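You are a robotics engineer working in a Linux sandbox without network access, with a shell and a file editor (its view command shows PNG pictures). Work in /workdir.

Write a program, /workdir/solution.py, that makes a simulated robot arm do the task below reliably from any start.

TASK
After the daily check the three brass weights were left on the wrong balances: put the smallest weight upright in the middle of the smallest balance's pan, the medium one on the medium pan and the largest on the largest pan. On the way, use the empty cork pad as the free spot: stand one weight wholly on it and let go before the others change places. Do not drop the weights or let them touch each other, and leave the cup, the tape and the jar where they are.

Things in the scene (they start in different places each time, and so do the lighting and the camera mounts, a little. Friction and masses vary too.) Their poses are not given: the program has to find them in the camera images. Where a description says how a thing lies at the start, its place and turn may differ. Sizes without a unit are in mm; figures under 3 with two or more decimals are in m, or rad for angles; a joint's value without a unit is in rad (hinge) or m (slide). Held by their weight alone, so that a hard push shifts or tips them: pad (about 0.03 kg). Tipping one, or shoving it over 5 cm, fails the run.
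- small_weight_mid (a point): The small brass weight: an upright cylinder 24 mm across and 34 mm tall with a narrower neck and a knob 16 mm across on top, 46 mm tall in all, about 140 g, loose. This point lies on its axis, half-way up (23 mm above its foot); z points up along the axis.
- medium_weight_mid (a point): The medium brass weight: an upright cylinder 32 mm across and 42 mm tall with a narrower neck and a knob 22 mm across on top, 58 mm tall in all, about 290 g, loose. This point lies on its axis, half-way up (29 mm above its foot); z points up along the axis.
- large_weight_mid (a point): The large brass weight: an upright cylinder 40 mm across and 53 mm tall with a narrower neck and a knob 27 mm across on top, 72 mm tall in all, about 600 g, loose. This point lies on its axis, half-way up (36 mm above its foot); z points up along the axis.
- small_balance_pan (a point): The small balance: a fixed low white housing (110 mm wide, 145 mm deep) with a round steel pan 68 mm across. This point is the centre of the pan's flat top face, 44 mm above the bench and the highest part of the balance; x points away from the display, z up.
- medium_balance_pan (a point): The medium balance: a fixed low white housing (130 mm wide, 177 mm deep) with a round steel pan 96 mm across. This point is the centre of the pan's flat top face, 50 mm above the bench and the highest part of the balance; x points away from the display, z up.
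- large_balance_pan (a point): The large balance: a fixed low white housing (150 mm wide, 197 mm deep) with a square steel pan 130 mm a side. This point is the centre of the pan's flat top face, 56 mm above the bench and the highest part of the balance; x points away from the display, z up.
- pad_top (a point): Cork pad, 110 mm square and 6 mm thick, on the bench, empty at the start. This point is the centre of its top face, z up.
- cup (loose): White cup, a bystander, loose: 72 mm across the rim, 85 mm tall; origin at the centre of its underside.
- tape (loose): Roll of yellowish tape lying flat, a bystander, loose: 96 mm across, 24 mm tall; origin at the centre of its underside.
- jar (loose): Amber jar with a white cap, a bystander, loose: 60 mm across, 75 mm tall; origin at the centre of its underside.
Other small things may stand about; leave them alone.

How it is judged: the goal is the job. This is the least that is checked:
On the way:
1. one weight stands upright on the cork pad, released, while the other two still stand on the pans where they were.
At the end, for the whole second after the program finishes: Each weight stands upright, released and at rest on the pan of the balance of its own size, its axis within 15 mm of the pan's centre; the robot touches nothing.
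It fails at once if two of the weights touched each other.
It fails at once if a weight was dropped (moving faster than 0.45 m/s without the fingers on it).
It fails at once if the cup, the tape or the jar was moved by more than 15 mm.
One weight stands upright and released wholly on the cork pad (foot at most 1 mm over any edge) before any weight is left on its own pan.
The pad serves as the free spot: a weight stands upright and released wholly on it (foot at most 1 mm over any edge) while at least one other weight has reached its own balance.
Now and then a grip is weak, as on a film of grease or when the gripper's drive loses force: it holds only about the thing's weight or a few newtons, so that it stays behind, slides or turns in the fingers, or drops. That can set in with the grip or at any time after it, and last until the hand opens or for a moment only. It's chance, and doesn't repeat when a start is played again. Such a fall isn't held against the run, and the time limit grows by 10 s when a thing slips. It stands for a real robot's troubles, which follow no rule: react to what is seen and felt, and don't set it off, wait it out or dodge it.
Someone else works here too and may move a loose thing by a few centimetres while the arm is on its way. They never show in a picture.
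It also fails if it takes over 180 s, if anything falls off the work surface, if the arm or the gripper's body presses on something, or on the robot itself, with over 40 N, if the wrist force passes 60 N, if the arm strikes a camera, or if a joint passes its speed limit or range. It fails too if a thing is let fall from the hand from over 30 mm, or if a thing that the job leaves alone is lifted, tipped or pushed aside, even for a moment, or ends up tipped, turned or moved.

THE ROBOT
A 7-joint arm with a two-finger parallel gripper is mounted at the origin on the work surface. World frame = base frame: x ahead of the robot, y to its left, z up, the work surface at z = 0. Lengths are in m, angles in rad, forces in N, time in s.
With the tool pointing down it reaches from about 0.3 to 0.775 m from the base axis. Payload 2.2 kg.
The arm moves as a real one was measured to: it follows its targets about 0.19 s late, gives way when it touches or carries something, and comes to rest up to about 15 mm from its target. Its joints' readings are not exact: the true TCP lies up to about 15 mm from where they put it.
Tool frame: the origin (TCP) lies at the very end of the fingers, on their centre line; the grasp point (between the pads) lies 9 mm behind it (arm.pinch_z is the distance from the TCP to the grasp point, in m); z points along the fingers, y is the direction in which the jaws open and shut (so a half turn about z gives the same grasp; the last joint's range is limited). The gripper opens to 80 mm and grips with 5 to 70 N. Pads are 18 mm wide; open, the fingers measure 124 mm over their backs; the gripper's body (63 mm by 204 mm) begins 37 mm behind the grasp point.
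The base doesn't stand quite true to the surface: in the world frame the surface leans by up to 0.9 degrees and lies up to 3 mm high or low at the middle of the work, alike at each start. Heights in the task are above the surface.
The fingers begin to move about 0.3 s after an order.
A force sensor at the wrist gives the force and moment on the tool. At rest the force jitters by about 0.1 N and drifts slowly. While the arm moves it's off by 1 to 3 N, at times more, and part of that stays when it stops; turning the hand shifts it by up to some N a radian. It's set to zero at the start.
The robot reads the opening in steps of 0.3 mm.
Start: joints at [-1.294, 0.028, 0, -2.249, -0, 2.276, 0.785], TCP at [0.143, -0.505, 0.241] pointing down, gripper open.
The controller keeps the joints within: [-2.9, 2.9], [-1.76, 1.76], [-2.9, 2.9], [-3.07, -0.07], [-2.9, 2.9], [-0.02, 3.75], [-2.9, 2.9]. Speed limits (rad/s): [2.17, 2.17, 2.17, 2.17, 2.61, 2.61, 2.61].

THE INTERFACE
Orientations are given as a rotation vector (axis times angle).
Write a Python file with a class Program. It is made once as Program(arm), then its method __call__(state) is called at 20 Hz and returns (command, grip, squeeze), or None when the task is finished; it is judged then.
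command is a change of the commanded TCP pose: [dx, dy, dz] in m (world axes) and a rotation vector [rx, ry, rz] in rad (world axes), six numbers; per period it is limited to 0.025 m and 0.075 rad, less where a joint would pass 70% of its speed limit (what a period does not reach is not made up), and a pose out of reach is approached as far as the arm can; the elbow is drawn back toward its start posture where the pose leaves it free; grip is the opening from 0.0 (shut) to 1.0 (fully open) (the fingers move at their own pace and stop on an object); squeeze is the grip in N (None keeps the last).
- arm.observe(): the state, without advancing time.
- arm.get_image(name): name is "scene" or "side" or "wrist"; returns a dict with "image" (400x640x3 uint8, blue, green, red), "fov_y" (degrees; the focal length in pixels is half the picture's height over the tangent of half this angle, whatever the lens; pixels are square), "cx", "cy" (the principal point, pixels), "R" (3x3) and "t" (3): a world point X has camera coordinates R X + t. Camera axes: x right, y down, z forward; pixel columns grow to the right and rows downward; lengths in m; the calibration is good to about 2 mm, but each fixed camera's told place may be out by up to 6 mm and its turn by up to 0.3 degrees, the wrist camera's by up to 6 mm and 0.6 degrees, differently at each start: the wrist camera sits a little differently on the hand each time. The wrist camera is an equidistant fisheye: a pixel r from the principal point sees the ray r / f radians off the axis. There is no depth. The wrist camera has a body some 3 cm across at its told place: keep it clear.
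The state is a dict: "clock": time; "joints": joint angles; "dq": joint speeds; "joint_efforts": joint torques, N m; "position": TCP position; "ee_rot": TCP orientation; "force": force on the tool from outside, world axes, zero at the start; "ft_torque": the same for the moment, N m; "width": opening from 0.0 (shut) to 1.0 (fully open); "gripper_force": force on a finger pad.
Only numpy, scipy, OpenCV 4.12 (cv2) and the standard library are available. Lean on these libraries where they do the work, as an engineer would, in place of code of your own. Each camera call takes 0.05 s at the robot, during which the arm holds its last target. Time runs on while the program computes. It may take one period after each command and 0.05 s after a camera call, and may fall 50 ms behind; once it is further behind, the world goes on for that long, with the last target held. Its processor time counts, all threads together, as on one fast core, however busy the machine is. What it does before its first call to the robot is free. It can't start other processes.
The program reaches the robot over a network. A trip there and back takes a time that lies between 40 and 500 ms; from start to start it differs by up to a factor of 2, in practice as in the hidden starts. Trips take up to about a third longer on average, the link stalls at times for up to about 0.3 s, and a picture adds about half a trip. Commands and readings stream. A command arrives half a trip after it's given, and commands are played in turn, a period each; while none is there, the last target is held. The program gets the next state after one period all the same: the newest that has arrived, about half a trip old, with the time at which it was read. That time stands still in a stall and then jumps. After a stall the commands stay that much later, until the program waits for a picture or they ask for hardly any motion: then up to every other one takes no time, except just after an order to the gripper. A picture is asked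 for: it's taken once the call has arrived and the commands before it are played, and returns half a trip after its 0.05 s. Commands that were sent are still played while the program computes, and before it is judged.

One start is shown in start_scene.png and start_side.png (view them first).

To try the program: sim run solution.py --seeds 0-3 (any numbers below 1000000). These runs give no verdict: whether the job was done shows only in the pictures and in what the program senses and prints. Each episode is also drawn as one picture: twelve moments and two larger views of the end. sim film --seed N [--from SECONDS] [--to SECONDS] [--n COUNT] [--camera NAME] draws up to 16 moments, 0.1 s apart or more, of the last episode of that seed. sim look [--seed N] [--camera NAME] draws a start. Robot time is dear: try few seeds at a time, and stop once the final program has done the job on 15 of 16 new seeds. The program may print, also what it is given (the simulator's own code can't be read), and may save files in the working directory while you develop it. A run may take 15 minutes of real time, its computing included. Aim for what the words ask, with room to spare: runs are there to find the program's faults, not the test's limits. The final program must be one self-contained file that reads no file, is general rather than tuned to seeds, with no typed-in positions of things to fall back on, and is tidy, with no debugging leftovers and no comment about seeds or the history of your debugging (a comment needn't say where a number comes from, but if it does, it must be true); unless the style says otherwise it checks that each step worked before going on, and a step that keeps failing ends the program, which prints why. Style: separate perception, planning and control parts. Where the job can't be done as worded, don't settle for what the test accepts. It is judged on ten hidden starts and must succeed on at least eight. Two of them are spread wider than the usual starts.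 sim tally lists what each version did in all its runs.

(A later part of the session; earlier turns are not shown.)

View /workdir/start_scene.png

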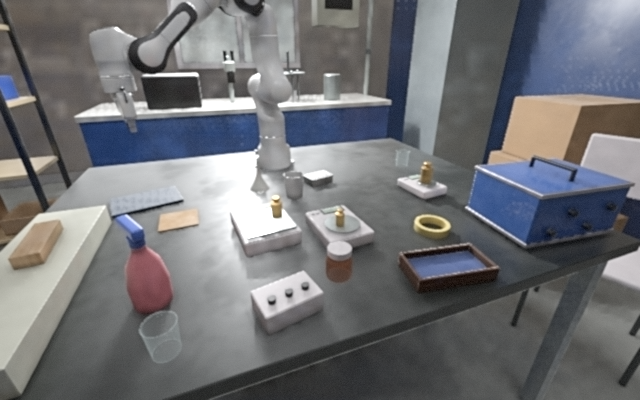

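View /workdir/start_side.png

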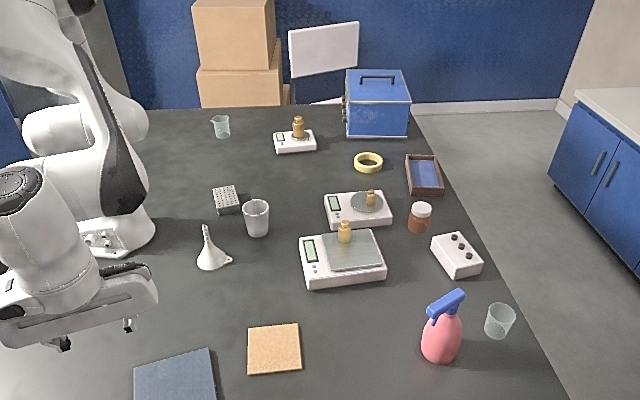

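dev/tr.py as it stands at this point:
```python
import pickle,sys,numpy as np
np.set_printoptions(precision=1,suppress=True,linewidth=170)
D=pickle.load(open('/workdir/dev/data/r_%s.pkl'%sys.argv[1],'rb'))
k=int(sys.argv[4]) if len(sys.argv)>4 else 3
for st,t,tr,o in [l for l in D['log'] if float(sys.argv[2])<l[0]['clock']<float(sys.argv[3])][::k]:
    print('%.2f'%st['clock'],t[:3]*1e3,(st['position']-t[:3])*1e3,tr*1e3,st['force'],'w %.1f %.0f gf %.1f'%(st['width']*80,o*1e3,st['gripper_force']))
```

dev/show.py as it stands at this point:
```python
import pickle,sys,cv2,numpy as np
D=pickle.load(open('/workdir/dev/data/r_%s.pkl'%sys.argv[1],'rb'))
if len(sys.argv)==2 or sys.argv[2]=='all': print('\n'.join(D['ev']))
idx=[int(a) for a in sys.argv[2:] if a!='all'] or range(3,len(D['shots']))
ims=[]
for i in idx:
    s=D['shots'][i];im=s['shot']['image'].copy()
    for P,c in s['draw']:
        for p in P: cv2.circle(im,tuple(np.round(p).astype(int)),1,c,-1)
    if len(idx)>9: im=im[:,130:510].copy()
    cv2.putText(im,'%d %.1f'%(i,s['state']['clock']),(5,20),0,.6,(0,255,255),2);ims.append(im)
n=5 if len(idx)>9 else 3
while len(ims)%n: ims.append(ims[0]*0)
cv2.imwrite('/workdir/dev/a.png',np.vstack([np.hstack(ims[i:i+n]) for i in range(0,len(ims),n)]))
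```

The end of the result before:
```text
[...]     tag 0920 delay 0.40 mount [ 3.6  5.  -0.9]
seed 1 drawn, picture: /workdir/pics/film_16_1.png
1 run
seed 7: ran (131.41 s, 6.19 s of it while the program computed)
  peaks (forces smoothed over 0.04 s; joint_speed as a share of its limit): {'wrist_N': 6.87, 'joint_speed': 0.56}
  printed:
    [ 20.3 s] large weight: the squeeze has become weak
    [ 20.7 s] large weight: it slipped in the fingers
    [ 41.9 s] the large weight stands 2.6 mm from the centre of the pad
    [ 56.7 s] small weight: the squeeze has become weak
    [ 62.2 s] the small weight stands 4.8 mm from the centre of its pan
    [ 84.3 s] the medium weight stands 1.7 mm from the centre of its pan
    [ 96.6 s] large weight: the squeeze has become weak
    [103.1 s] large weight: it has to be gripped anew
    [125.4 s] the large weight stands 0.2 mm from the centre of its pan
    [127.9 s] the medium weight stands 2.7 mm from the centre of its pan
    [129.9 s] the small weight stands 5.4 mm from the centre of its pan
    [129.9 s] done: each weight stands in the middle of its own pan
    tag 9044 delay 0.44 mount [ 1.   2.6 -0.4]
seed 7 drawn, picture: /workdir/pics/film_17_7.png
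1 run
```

```bash
cd /workdir; python3 dev/tr.py 9044 19.6 23 2; python3 dev/tr.py 9044 96 103.2 4; python3 dev/show.py 9044 | awk '$1>19 && $1<30'; sim film --seed 1 --from 70 --to 112 --n 16 --camera side
```

```bash
cd /workdir; cp $(ls -t pics/part_*_1.png | head -1) dev/b.png; cat dev/src/5_job.py
```

View /workdir/dev/b.png

```text
19.62 [501.8 107.2  79.7] [1.9 0.6 1.2] [  4.9   1.7  -1.2 -10.2 -13.   -3.6] [-1.  -0.3 -0.1] w 38.7 0 gf 45.0
19.72 [501.8 107.2  79.7] [1.9 0.6 1.2] [  4.9   1.7  -1.2 -10.2 -13.   -3.6] [-1.1  0.1  0.3] w 38.7 0 gf 45.0
19.82 [501.8 107.2  79.8] [1.9 0.6 1.1] [  4.9   1.7   8.4 -10.2 -13.   -3.6] [-1.3  0.4  0.2] w 38.7 0 gf 45.0
19.92 [501.8 107.2  81.4] [ 1.9  0.6 -0.4] [  4.7   1.6   8.3  -9.9 -13.4  -4. ] [-1.2  0.4  0.3] w 38.7 0 gf 45.0
20.02 [501.8 107.2  86.1] [ 1.9  0.6 -5.2] [  4.4   1.5   8.3  -9.5 -13.7  -4.4] [-1.4  0.3  0.3] w 38.7 0 gf 45.0
20.12 [501.8 107.2  93.3] [  2.    0.6 -12.3] [  4.1   1.4   8.3  -9.2 -14.   -4.9] [-1.9  0.  -1.7] w 38.7 0 gf 45.0
20.23 [501.8 107.2 100.9] [  2.1   0.6 -19.9] [  3.8   1.3   8.3  -8.8 -14.3  -5.3] [-1.4  0.4 -3.4] w 38.7 0 gf 45.0
20.32 [501.8 107.2 104.2] [  2.2   0.6 -22.9] [  3.5   1.2   8.3  -8.5 -14.6  -5.7] [-1.1  0.1 -6.4] w 39.5 0 gf 5.0
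20.42 [502.  107.5 102.3] [  2.7   0.2 -19.5] [  3.1   1.2   8.3  -8.2 -14.5  -6.1] [-1.1  0.5 -6.8] w 39.5 0 gf 5.0
20.52 [502.5 108.3  97.6] [  3.6  -0.4 -11. ] [  2.6   1.1   8.3  -8.  -13.7  -6.5] [-1.  -0.1 -3. ] w 39.5 0 gf 5.0
20.60 [503.  109.1  93. ] [ 4.7 -0.6 -0.1] [  1.9   1.1   8.3  -8.  -12.1  -6.9] [-0.6 -0.6 -1.8] w 39.2 0 gf 5.0
20.73 [503.1 109.3  91.7] [ 6.6 -0.6  9.5] [ 1.   1.1  8.3 -8.2 -9.5 -7.3] [-1.9 -0.4  4.4] w 36.5 0 gf 5.5
20.82 [503.1 109.3  91.7] [ 7.8 -0.5 12.4] [-0.1  1.1  8.3 -8.5 -6.  -7.6] [-0.4 -0.6  1.2] w 26.4 0 gf 5.0
20.93 [503.1 109.3  91.9] [ 7.8 -0.5 12.2] [-1.2  1.1  8.1 -8.9 -2.4 -7.9] [-0.2 -0.6  1.3] w 26.4 0 gf 5.0
21.02 [503.1 109.3  94.5] [ 7.7 -0.5  9.5] [-2.3  1.1  7.4 -9.2  1.2 -8.2] [ 0.1 -0.5  1.5] w 26.4 0 gf 5.0
21.12 [503.1 109.3 101.9] [ 7.7 -0.5  2.1] [-3.4  1.2  6.4 -9.6  4.7 -8.5] [ 0.3 -0.5  1.7] w 26.4 0 gf 5.0
21.23 [503.1 109.3 110.7] [ 7.7 -0.5 -6.7] [-4.5  1.2  6.2 -9.9  8.3 -8.7] [ 0.7 -0.3  1.7] w 26.4 0 gf 5.0
21.32 [503.1 109.3 115.7] [  7.2  -0.5 -11.9] [ -5.5   1.3   6.2 -10.2  11.6  -9. ] [ 1.  -0.2  1.4] w 26.4 0 gf 5.0
21.40 [503.1 109.3 116.7] [  6.4  -0.6 -12.9] [ -6.4   1.4   6.2 -10.3  14.4  -9.2] [ 1.2 -0.2 -0.3] w 26.4 0 gf 5.0
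21.52 [503.6 109.3 116.7] [  3.1  -0.5 -11.4] [ -7.1   1.5   6.2 -10.2  15.8  -9.5] [ 0.4 -0.3 -2.3] w 26.4 0 gf 5.0
21.62 [506.7 109.  116.7] [-1.5 -0.1 -7.8] [-7.2  1.5  6.2 -9.8 16.1 -9.9] [-0.  -0.3 -2.8] w 26.4 0 gf 5.0
21.73 [514.9 108.2 116.7] [-10.6   0.6  -4.1] [ -7.2   1.5   6.2  -9.2  15.6 -10.2] [ 0.  -1.3 -1.9] w 26.4 0 gf 5.0
21.81 [528.9 106.8 116.7] [-24.8   1.8  -2.1] [ -7.2   1.5   6.3  -8.5  14.9 -10.5] [-0.3 -1.1 -1.4] w 26.1 0 gf 5.0
21.93 [546.8 105.1 116.7] [-42.7   3.4  -1.1] [ -7.2   1.5   6.5  -7.8  14.1 -10.8] [-0.3 -0.8 -1.7] w 26.1 0 gf 5.0
22.02 [565.6 103.3 116.7] [-60.6   4.6  -0.2] [ -7.2   1.5   6.5  -7.1  13.3 -10.9] [-2.3  0.6 -1.8] w 25.9 0 gf 5.0
22.02 [581.8 101.7 116.7] [-76.8   6.2  -0.2] [ -7.2   1.5   6.5  -7.1  13.3 -10.9] [-2.3  0.6 -1.8] w 25.9 0 gf 5.0
22.21 [581.8 101.7 116.7] [-60.9   6.6   8.9] [ -7.2   1.5   5.5  -6.4  13.4 -10.5] [-1.6  0.9  0.7] w 4.5 76 gf 0.0
22.32 [581.8 101.7 116.7] [-45.    5.4  13.5] [-7.2  1.5  4.4 -5.6 14.5 -9. ] [-0.3  0.1  0.8] w 0.5 76 gf 0.0
22.42 [581.8 101.7 116.7] [-31.8   4.   14.2] [-7.2  1.4  3.2 -4.6 15.8 -6.8] [-0.3  0.1  0.4] w 0.5 76 gf 0.0
22.52 [581.8 101.7 116.7] [-18.1   2.4  13.1] [-7.1  1.3  2.  -3.5 17.1 -4.2] [ 0.1 -0.3  0.6] w 0.5 76 gf 0.0
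22.62 [581.8 101.7 116.7] [-11.    1.4   9.9] [-6.1  1.1  0.8 -2.4 18.3 -1.5] [0.1 0.1 0.3] w 0.5 76 gf 0.0
22.73 [581.8 101.7 116.7] [-8.6  1.2  6.2] [-4.9  0.9 -0.2 -1.1 19.3  1.1] [-0.1 -0.  -0.2] w 3.8 76 gf 0.0
22.82 [581.8 101.7 116.7] [-8.3  1.3  3.6] [-3.7  0.8 -0.8  0.3 19.7  3.3] [-0.7  0.1  0.3] w 12.8 76 gf 0.0
22.91 [581.8 101.7 116.7] [-8.2  1.3  2.5] [-2.6  0.6 -1.2  1.7 19.9  5.2] [-0.7  0.5  0.1] w 21.1 76 gf 0.0
96.04 [556.4 237.1 120.5] [-12.8  65.4  -1.8] [-6.4 -1.6 17.8 15.4  6.5  6. ] [ 0.1 -0.  -6.6] w 39.0 0 gf 45.0
96.24 [577.9 203.8 120.5] [-31.5  59.4   0.8] [-6.4 -1.6 17.9 20.7 -0.7  6.6] [-0.6  1.1 -6.6] w 39.0 0 gf 45.0
96.44 [600.3 171.  120.5] [-42.7  54.5   3.3] [-6.4 -1.6 17.4 24.  -6.8  6.8] [-0.4 -1.4 -6.5] w 39.0 0 gf 45.0
96.62 [612.6 144.  120.5] [-44.2  56.5   4. ] [ -6.4  -1.6  16.3  26.8 -14.    7.3] [-0.7 -0.1 -6.6] w 39.5 0 gf 5.0
96.84 [610.3 146.7 120.5] [-29.   26.3   6.9] [ -5.   -1.6  14.7  28.  -19.9   7. ] [-1.  1. -6.] w 39.5 0 gf 5.0
97.02 [596.3 163.5 120.5] [ -1.  -20.1   8.8] [ -2.8  -1.4  12.4  27.5 -23.1   6.7] [ 0.7 -1.6 -6.2] w 39.5 0 gf 5.0
97.24 [574.4 193.  120.5] [ 25.  -59.6   6.3] [ -2.8   1.   10.2  26.6 -25.    7.2] [-0.  -1.1 -6.4] w 39.5 0 gf 5.0
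97.42 [557.8 225.7 120.5] [ 38.1 -77.2   3.9] [ -2.8   2.7   8.9  24.2 -26.3   4.1] [ 0.4 -1.3 -5.7] w 39.5 0 gf 5.0
97.63 [551.  246.6 120.5] [ 29.8 -64.5  -3.5] [ -2.8   2.7   9.1  19.8 -27.2  -1.5] [ 0.4  0.1 -6.6] w 39.5 0 gf 5.0
97.84 [550.  250.  120.5] [ 10.1 -27.3  -8.2] [ -2.8   2.7  11.1  13.9 -29.   -6.9] [ 0.2  1.2 -6.4] w 39.5 0 gf 5.0
98.03 [550.  250.  120.5] [-1.1 -1.5 -7.2] [ -2.7   2.7  13.3   7.7 -31.3 -11. ] [-0.8  1.7 -6.3] w 39.5 0 gf 5.0
98.24 [550.  250.  118.9] [-3.1  4.5 -3.5] [ -1.8   1.7  15.    2.5 -32.5 -13.3] [-0.2 -0.1 -6.6] w 39.5 0 gf 5.0
98.42 [550.1 249.9 106.9] [-2.1  3.7 10.2] [ -1.2   0.5  15.3  -1.5 -32.2 -13.7] [-0.4 -0.2 -6.3] w 39.5 0 gf 5.0
98.62 [550.3 249.8  91.4] [-1.3  2.9 27. ] [ -0.9  -0.1  15.3  -3.6 -30.8 -13. ] [-0.1 -0.3 -6.4] w 39.5 0 gf 5.0
98.84 [550.4 249.8  75.9] [-3.2  0.3 39.8] [ -0.4  -0.5  15.2  -5.2 -29.3 -11.6] [-0.1  0.3 -6.1] w 39.5 0 gf 5.0
99.04 [550.5 249.7  60.3] [-5.2 -1.5 43.6] [  0.8  -0.2  13.9  -5.3 -29.  -10. ] [-0.8 -0.4 -5.8] w 39.5 0 gf 5.0
99.24 [550.7 249.6  48.4] [-6.3 -2.5 38.5] [  2.4   0.4  12.7  -4.5 -29.3  -8.5] [ 0.4 -0.1 -6.3] w 39.5 0 gf 5.0
99.44 [550.7 249.6  46.8] [-7.4 -3.2 23. ] [  4.3   1.3  12.1  -3.2 -29.9  -7.1] [ 0.1  0.5 -6.2] w 39.5 0 gf 5.0
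99.64 [550.7 249.6  46.8] [-8.2 -3.7  8.2] [  6.6   2.3  11.7  -1.7 -30.6  -5.8] [-0.4 -0.1 -7. ] w 39.5 0 gf 5.0
99.84 [550.7 249.6  46.8] [-6.2 -2.9  2.5] [  8.7   3.3  11.    0.1 -31.5  -4.6] [-0.5  0.1 -6.6] w 39.5 0 gf 5.0
100.03 [550.7 249.6  46.8] [-3.  -1.4  3.3] [  9.9   3.8  10.2   1.4 -31.5  -3.4] [-0.3 -0.2 -6.5] w 39.5 0 gf 5.0
100.24 [550.7 249.6  46.8] [-0.3 -0.1  3.6] [ 10.2   4.    9.1   2.3 -30.2  -2.2] [ 0.2 -0.1 -6.5] w 39.5 0 gf 5.0
100.44 [550.7 249.6  46.8] [1.  0.5 2.6] [ 10.1   3.9   8.2   2.9 -28.5  -1. ] [-0.3  0.3 -6.8] w 39.5 0 gf 5.0
100.63 [550.7 249.6  46.4] [1.5 0.7 1.7] [  9.7   3.7   7.9   3.6 -26.9   0.2] [-0.6  0.4 -6.4] w 39.5 0 gf 5.0
100.84 [550.7 249.6  43.7] [1.6 0.7 3.3] [  9.2   3.5   7.9   4.4 -25.5   1.4] [-0.1  0.3 -6.4] w 39.5 0 gf 5.0
101.03 [550.7 249.6  40.1] [1.5 0.4 6.2] [  8.7   3.3   7.9   5.4 -24.4   2.6] [-0.3 -0.1 -6.3] w 39.5 0 gf 5.0
101.24 [550.7 249.6  36.5] [ 0.9 -0.2  8.1] [  8.4   3.3   7.9   6.6 -23.8   4. ] [-0.3  0.1 -6.1] w 39.5 0 gf 5.0
101.43 [550.7 249.6  33. ] [ 0.1 -0.8  8.6] [  8.3   3.5   7.9   8.2 -24.1   5.5] [-0.4  0.4 -6.4] w 39.5 0 gf 5.0
101.63 [550.7 249.6  29.4] [-0.3 -1.2  8.4] [  8.4   3.8   7.9  10.  -24.8   7. ] [-0.4  0.1 -6.5] w 39.5 0 gf 5.0
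101.84 [550.7 249.6  25.9] [ 0.7 -1.1 11. ] [  8.3   4.1   7.9  11.7 -24.9   8.7] [-1.2 -0.6 -2.7] w 39.5 0 gf 5.0
102.03 [550.7 249.6  22.3] [ 1.  -0.8 14.5] [  8.    4.4   7.9  13.  -24.4  10.4] [-1.2 -0.5 -1.2] w 39.5 0 gf 5.0
102.24 [550.7 249.6  36.8] [ 1.3 -0.6 -0. ] [  7.7   4.6   0.   13.7 -23.7  11.6] [-1.8 -0.9  0.9] w 39.5 75 gf 5.0
102.44 [550.7 249.6  36.8] [ 1.5 -0.5 -0.1] [  7.7   4.6   0.   13.7 -23.7  11.6] [-2.1 -1.4  3.9] w 39.0 75 gf 45.0
102.64 [550.7 249.6  36.8] [ 1.7 -0.3  0.1] [  7.7   4.6   0.   13.7 -23.7  11.6] [-0.7 -0.6 -1. ] w 39.0 75 gf 45.0
102.84 [550.7 249.6  36.8] [3.  0.7 1.1] [  7.7   4.6   0.   13.7 -23.7  11.6] [-0.2  0.1  0.2] w 48.8 75 gf 0.0
103.03 [550.7 249.6  36.8] [4.2 1.7 2.1] [  7.7   4.6   0.   13.7 -23.7  11.6] [-0.   0.1 -0.1] w 67.6 75 gf 0.0
 19.82 carry z 0.111 31
 20.32 *** large weight: the squeeze has become weak
 20.73 *** large weight: it slipped in the fingers
 20.93 transit 0.072
 23.43 transit 0.179
 25.17    bal small [503.8  96.9   3.6] 0.82
 25.17 #10 weight large [504.5 103.5  47.4] 0.96 True tool [  2.2   3.4 158.5]
 25.17 yaw 0.38 [np.float64(0.1), np.float64(0.067)]
 25.17 transit 0.144
 27.22    bal small [503.2 100.    3.2] 0.82
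 27.22 #11 weight large [503.8 106.2  47.1] 0.96 True tool [ 0.8  0.4 99.3]
 29.19 #12 weight large [503.3 108.   47.1] 0.98 True tool [-0.6 -2.9 34.1]
picture: /workdir/pics/part_3_1.png
```

```text
# ======================================================================================================
# The job
# ======================================================================================================

TIME_LIMIT = 180.0
TRIES = 4
GOOD_FIT = 0.62


class GripLost(StepFailed):
    """The fingers are no longer on the weight's cylinder."""


class GripWeak(StepFailed):
    """The fingers are still on the weight, but their squeeze has fallen."""


class Job:
    def __init__(self, arm):
        self.hand = Hand(arm)
        self.camera = None
        self.scene = None
        self.pad_used = False
        self.in_hand = None

    def report(self, message):
        print(f"[{self.hand.clock:5.1f} s] {message}")

    def run(self):
        try:
            yield from self.survey()
            yield from self.sort_weights()
            self.report("done: each weight stands in the middle of its own pan")
        except StepFailed as failure:
            self.report(f"giving up: {failure}")

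    def sort_weights(self):
        """Move weights until all are home, then look at each once more, since someone may have moved one."""
        tries, confirmed = Counter(), set()
        while True:
            # A weight that is a little off centre is set right only while there is time for it.
            time_left = TIME_LIMIT - self.hand.clock
            move = next_move(self.scene, self.pad_used, 0.008 if time_left > 40 else 0.013)
            unconfirmed = [name for name in WEIGHTS if name not in confirmed]
            if move is None and (not unconfirmed or time_left < 8):
                return
            name = move[0] if move else min(unconfirmed, key=lambda n: flat_distance(self.scene.spot(n), self.hand.target))
            step = move or (name, "check")
            tries[step] += 1
            if tries[step] > TRIES:
                raise StepFailed(f"the {name} weight was not seen in its place after {TRIES} tries")
            try:
                if move:
                    confirmed.clear()
                    yield from self.transfer(*move)
                else:
                    yield from self.check_standing(name, name)
                confirmed.add(name)
            except StepFailed as failure:
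                self.report(f"{name} weight: {failure}")
                yield from self.recover(name)

    # ---- Looking ----

    def look(self):
        return self.camera.view(self.hand.picture("wrist"), self.hand.width)

    def survey(self):
        """Photograph the bench from above; find the camera's mount, the things, and what is in the way."""
        hand = self.hand
        fixed = [View(hand.picture(name)) for name in ("scene", "side")]
        shots = [hand.picture("wrist")]
        self.camera = WristCamera(shots[0], hand.pose)
        poses = np.array(SURVEY_POSES)
        for attempt in range(2):
            for pose in poses:
                yield from hand.travel(pose, 0.28, TRAVEL)
                yield from hand.wait(0.3)
                shots.append(hand.picture("wrist"))
            try:
                if self.camera.calibrate(shots) < 0.5:
                    raise StepFailed("the fingertips were not found in the wrist pictures")
                views = [self.camera.view(shot) for shot in shots]
                self.scene = Scene(find_balances(views), survey_pad(views))
                self.scene.weights = find_weights_on_pans(views, self.scene)
                self.scene.map_clutter(fixed + views)
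                return
            except StepFailed as failure:
                self.report(f"survey: {failure}")
                poses = poses[::-1] * [1, 0.75, 1, 1, 0] + [-0.03, 0, 0, 0.5, 0]
        raise StepFailed("the bench could not be surveyed")

    def measure_place(self, view, place, covered):
        """Measure a balance or the pad again in this view. Returns whether it was recognised."""
        scene = self.scene
        if place == "pad":
            pose, support = find_pad(view, scene.pad, covered)
            if support > 0.6:
                scene.pad = pose
            return support > 0.6
        pose = refind_balance(view, place, scene.balances[place])
        scene.balances[place] = pose or scene.balances[place]
        return pose is not None

    def locate(self, name, radius, place=None, between_fingers=False):
        """Find the weight in a new picture, within radius of where it was. Returns whether it was found.

        What it stands on is measured in the same picture; if a place is named, that has to succeed too.
        """
        view, scene = self.look(), self.scene
        near = scene.weights[name].p.copy()
        if not between_fingers:
            covered = grown(weight_mask(view, WEIGHTS[name], scene.weights[name]), 8)
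            measured = [p for p in scene.places_near(near) if self.measure_place(view, p, covered)]
            if place is not None and place not in measured:
                return False
            near[2] = scene.surface_z(near)
        view.discount_cork(scene.pad)
        pose, score = find_weight(view, name, scene, near, radius, lying=not between_fingers)
        if score > GOOD_FIT:
            scene.weights[name] = pose
        return score > GOOD_FIT

    def check_standing(self, name, place):
        """Look from above at the weight and its place together; from further off if the first look fails."""
        spot = self.scene.spot(place)
        for shift, turn in (((0, 0, WEIGHTS[name].height + 0.04), 0), ((-0.03, 0, 0.17), 0.8)):
            yaw = self.hand.target[3]
            yield from self.go_to(spot + shift, usable_yaw(yaw + turn * np.sign(heading(spot) + 0.7 - yaw), spot))
            yield from self.hand.settle(0.012)
            if self.locate(name, 0.09, place) and is_upright(self.scene.weights[name]):
                offset = flat_distance(self.scene.weights[name].p, self.scene.spot(place))
                where = "the pad" if place == "pad" else "its pan"
                self.report(f"the {name} weight stands {1e3 * offset:.1f} mm from the centre of {where}")
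                return
        raise StepFailed("it was not seen standing in its place")

    def search(self, name):
        """Find a weight that is not where it should be: first from above that place, then all over the bench."""
        hand, last = self.hand, self.scene.weights[name].p
        above = (*(last[:2] * min(1, 0.72 / np.hypot(*last[:2]))), 0.21, usable_yaw(hand.target[3], last), 0.0)
        for pose in [above] + sorted(SURVEY_POSES, key=lambda p: flat_distance(p, last)):
            yield from self.go_to(pose[:3], *pose[3:])
            yield from hand.settle(0.006)
            if self.locate(name, 0.25 if pose is above else 1.0):
                return
        raise StepFailed(f"the {name} weight is nowhere to be seen")

    # ---- Moving a weight ----

    def go_to(self, position, yaw, pitch=0.0):
        """Take the empty hand over everything to a pose."""
        hand = self.hand
        height = transit_height(self.scene, hand.target[:3], position, (hand.target[3], yaw))
        if abs(hand.target[4]) > 0.3:
            yield from hand.move_z(max(height, hand.target[2]) + 0.02, CARRY)
            yield from hand.move(hand.target[:3], CARRY, pitch=0.0)
        yield from hand.travel((*position, yaw, pitch), height, TRAVEL)

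    def transfer(self, name, place):
        scene, hand, shape = self.scene, self.hand, WEIGHTS[name]
        for _ in range(2):
            if not is_upright(scene.weights[name]):
                yield from self.stand_up(name)
        if not is_upright(scene.weights[name]):
            raise StepFailed("it could not be stood up")
        stops = [foot + shape.grip_height * UP for foot in (scene.weights[name].p, scene.spot(place))]
        yaw = choose_yaw(scene.heights(name), stops, opening_for(name), hand.target[3])
        yield from self.reach_for(name, yaw)
        yield from self.grip(name, 2 * shape.radius)
        source = scene.weights[name].p.copy()
        try:
            yield from self.carry(name, place)
        except (GripLost, GripWeak) as trouble:
            self.report(f"{name} weight: {trouble}")
            if not (yield from self.set_down_at_once(name, source, place)):
                raise StepFailed("it has to be gripped anew")
        yield from hand.move_z(scene.weights[name].p[2] + shape.height + 0.02, CARRY)
        yield from self.check_standing(name, place)
        if place == "pad":
            if not scene.covers("pad", scene.weights[name].p, -shape.radius - 0.005):
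                raise StepFailed("it does not stand wholly on the pad")
            self.pad_used = True

    def reach_for(self, name, yaw):
        """Line up above the weight and go down until it stands between the pads."""
        scene, hand, shape = self.scene, self.hand, WEIGHTS[name]
        hand.opening = opening_for(name)
        hover = (shape.height + 0.025) * UP
        yield from self.go_to(scene.weights[name].p + hover, yaw)
        for _ in range(TRIES):
            yield from hand.settle(0.004)
            if not self.locate(name, 0.09) or not is_upright(scene.weights[name]):
                raise StepFailed("it does not stand where it was seen")
            if flat_distance(scene.weights[name].p, hand.target) < 0.007:
                break
            yield from hand.move(scene.weights[name].p + hover, CARRY)
        else:
            raise StepFailed("the hand could not be lined up above it")

        for _ in range(TRIES):
            if (yield from self.descend(scene.weights[name].p + shape.grip_height * UP)):
                raise StepFailed("the hand touched something on its way down")
            if not self.locate(name, 0.03, between_fingers=True):
                raise StepFailed("it is not between the fingers")
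            error = hand.pose.into(scene.weights[name].p + shape.grip_height * UP)
            if np.any(np.abs(error) > (0.02, 0.012, 0.02)):
                raise StepFailed("it was moved while the hand came down")
            if np.all(np.abs(error) < (0.0028, 0.003, 0.004)):
                break

    def descend(self, position):
        """Take the open hand down to a position. Returns whether it touched something and stopped there."""
        hand = self.hand
        touched = hand.pushed(5.0)
        if (yield from hand.move(position, NEAR, until=touched)) or (yield from hand.settle(0.002, touched)):
            hand.give_way()
            return True
        return False

    def grip(self, name, expected_width):
        """Close on the weight and check the width and the squeeze."""
        hand, shape = self.hand, WEIGHTS[name]
        hand.trimming, opening = NO_AXES, hand.opening
        for _ in range(2):
            width = yield from hand.close()
            if abs(width - expected_width) > 0.004:
                raise StepFailed(f"the fingers closed to {1e3 * width:.0f} mm")
            if (yield from hand.wait(0.3, lambda: not hand.squeeze_is_weak())):
                self.in_hand = hand.pose.inverse() @ self.scene.weights[name]
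                self.in_hand.p[1] -= self.in_hand.out(shape.height / 2 * UP)[1]
                hand.take_load(shape.mass)
                hand.trimming = ALL_AXES
                return
            self.report(f"{name} weight: the squeeze is weak, gripping again")
            yield from hand.open(opening)
        raise StepFailed("the squeeze stays weak")

    def watch_grip(self, name, squeeze):
        """From now on, stop as soon as the fingers close further or, if asked, their squeeze falls."""
        hand, width = self.hand, self.hand.width

        def watch():
            if hand.width < width - 0.003:
                hand.watch = None
                raise GripLost("it slipped in the fingers")
            self.scene.weights[name] = hand.pose @ self.in_hand
            if squeeze and hand.squeeze_is_weak():
                hand.watch = None
                raise GripWeak("the squeeze has become weak")
        hand.watch = watch

    def check_hold(self, name, view):
        """Update the weight's pose in the hand if it has slid or turned. Returns whether it has."""
        seen = fit_held_weight(view, name, self.in_hand)
        moved = seen is not None and (np.linalg.norm(seen.p - self.in_hand.p) > 0.007
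                                      or seen.R[:, 2] @ self.in_hand.R[:, 2] < np.cos(0.12))
        if moved:
            self.report(f"{name} weight: it has shifted in the fingers")
            self.in_hand = seen
        return moved

    def tcp_for(self, foot):
        """Where the TCP must be for the held weight's foot to be at this point."""
        return foot - tool_pose(self.hand.target).R @ self.in_hand.p

    def carry(self, name, place):
        """Lift the weight, take it to its place and put it down in the middle."""
        scene, hand = self.scene, self.hand
        yaw = hand.target[3]
        path = plan_carry(scene, name, hand.target[:3], scene.spot(place), yaw, self.in_hand.p[2])
        self.watch_grip(name, squeeze=True)
        yield from hand.move_z(path[0, 2], NEAR)
        yield from hand.settle(0.01)
        view = self.look()
        view.discount_cork(scene.pad)
        if self.check_hold(name, view):
            raise GripWeak("it does not follow the hand")
        yield from hand.follow(np.c_[path, np.tile((yaw, 0), (len(path), 1))], CARRY)
        clearance = FOOT_CLEARANCE
        for _ in range(TRIES):
            yield from hand.move(self.tcp_for(scene.spot(place) + clearance * UP), NEAR)
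            yield from hand.settle(0.005)
            view = self.look()
            seen = self.measure_place(view, place, grown(weight_mask(view, WEIGHTS[name], view.tool @ self.in_hand), 12))
            view.discount_cork(scene.pad)
            self.check_hold(name, view)
            if not seen:
                clearance += 0.025
            elif flat_distance(self.tcp_for(scene.spot(place)), hand.target) < 0.012:
                break
        else:
            raise StepFailed("its place was not recognised from above")
        yield from self.put_down(name, scene.spot(place))

    def put_down(self, name, foot):
        """Lower the weight, the centre of its foot toward this point, until the surface bears it; let go."""
        hand = self.hand
        self.watch_grip(name, squeeze=False)
        load = hand.force()[2]

        def borne():
            return hand.force(2)[2] - load > 0.7 * 9.81 * WEIGHTS[name].mass + 1.8

        landed = ((yield from hand.move(self.tcp_for(foot + 0.01 * UP), NEAR, until=borne))
                  or (yield from hand.settle(0.0025, borne)))
        hand.trimming = ALL_BUT_Z
        landed = (landed or (yield from hand.move(self.tcp_for(foot - 0.03 * UP), TOUCH, until=borne))
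                  or (yield from hand.wait(hand.delay, borne)))
        # A weight that slides in the fingers lands without pressing back; then only the height tells.
        height = (hand.pose @ self.in_hand).p[2] - foot[2]
        if height > (0.022 if landed else 0.0):
            hand.give_way()
            raise StepFailed("something stopped the hand above the surface" if landed else "no surface was felt")
        hand.watch, hand.trimming = None, NO_AXES
        hand.give_way()
        pose = hand.pose @ self.in_hand
        self.scene.weights[name] = Pose.level((*pose.p[:2], foot[2])) if is_upright(pose) else pose
        self.in_hand = None
        yield from hand.open(min(hand.width + 0.036, FULL_OPENING))
        hand.trimming = ALL_AXES

    # ---- Putting things right ----

    def set_down_at_once(self, name, source, place):
        """The grip is failing: put the weight on the nearest level spot. Returns whether that is its place."""
        scene, hand, shape = self.scene, self.hand, WEIGHTS[name]
        hand.trimming = ALL_AXES
        if hand.width < 2 * shape.radius - 0.004:
            if (yield from hand.close()) < 0.6 * shape.knob_radius:
                raise StepFailed("it fell out of the fingers")
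            # The fingers have caught the knob.
            self.in_hand.p[2] = shape.height - 0.008
        here = hand.target[:3].copy()
        spots = [source, scene.spot(place)]
        if min(flat_distance(spot, here) for spot in spots) > 0.05:
            stance = (shape.grip_height, hand.target[3], 0.0)
            spots.append(free_spot(scene, name, lambda point: [[stance]], REACH)[0])
        nearest = np.argmin([flat_distance(spot, here) for spot in spots])
        if flat_distance(spots[nearest], here) > 0.02:
            self.watch_grip(name, squeeze=False)
            path = plan_carry(scene, name, here, spots[nearest], hand.target[3], self.in_hand.p[2])
            yield from hand.move_z(max(path[0, 2], here[2]), NEAR)
            yield from hand.follow(np.c_[path[:, :2], np.tile(hand.target[2:], (len(path), 1))], CARRY)
            yield from hand.settle(0.012)
        yield from self.put_down(name, spots[nearest])
        return nearest == 1

    def recover(self, name):
        """Get the hand empty and clear, and find the weight again."""
        hand = self.hand
        hand.watch, hand.trimming = None, ALL_AXES
        if self.in_hand is not None and (yield from hand.close()) > 0.6 * WEIGHTS[name].knob_radius:
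            stance = (0.012, *hand.target[3:])
            try:
                yield from self.carry_high(name, *free_spot(self.scene, name, lambda spot: [[stance]]))
            except GripLost:
                hand.trimming = ALL_AXES
        self.in_hand = None
        yield from hand.open(max(opening_for(name), hand.opening))
        yield from self.search(name)

    def stand_up(self, name):
        """Grip a lying weight and swing it upright. If the hand cannot lean there, first lay it where it can."""
        scene, hand = self.scene, self.hand
        self.report(f"{name} weight: it lies on its side")
        for _ in range(TRIES):
            target, hand.opening, width = lying_grasp(scene, name)
            yield from self.go_to(target[:3] + 0.085 * UP, target[3])
            yield from hand.settle(0.004)
            if not self.locate(name, 0.09) or is_upright(scene.weights[name]):
                raise StepFailed("it does not lie where it was seen")
            target, hand.opening, width = lying_grasp(scene, name)
            if abs(target[3] - hand.target[3]) < 0.3 and flat_distance(target, hand.target) < 0.02:
                break
        else:
            raise StepFailed("it does not lie still")
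        yield from hand.move(target[:3] + 0.07 * UP, NEAR, *target[3:])
        yield from hand.settle(0.003)
        if (yield from self.descend(target[:3])) and hand.pose.p[2] > target[2] + 0.007:
            raise StepFailed("the hand touched something on its way down")
        yield from self.grip(name, width)
        if target[4] == LEAN_TO_PICK:
            yield from self.carry_high(name, *spot_to_stand(scene, name))
        else:
            yield from self.carry_high(name, *spot_to_lay(scene, name, heading(scene.weights[name].R[:, 2]) - target[3]))
        yield from self.search(name)

    def carry_high(self, name, spot, yaw, pitch):
        """Take the held weight over everything to a spot, turn the hand there, and set the weight down."""
        hand, shape = self.hand, WEIGHTS[name]
        height = transit_height(self.scene, hand.target[:3], spot, (hand.target[3], yaw), name) + 0.045
        self.watch_grip(name, squeeze=False)
        yield from hand.move_z(height, CARRY)
        yield from hand.move((*spot[:2], height), CARRY, yaw, min(pitch, 0.0))
        yield from hand.move(hand.target[:3], CARRY, pitch=pitch)
        axis = tool_pose(hand.target).R @ self.in_hand.R[:, 2]
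        foot = spot + shape.radius * np.hypot(*axis[:2]) * UP - 0.5 * shape.height * axis * [1, 1, 0]
        yield from hand.settle(0.012)
        yield from self.put_down(name, foot)


class Program:
    def __init__(self, arm):
        self.job = Job(arm)
        self.steps = None

    def __call__(self, state):
        try:
            if self.steps is None:
                self.job.hand.state = state
                self.steps = self.job.run()
                return next(self.steps)
            return self.steps.send(state)
        except StopIteration:
            return None
```

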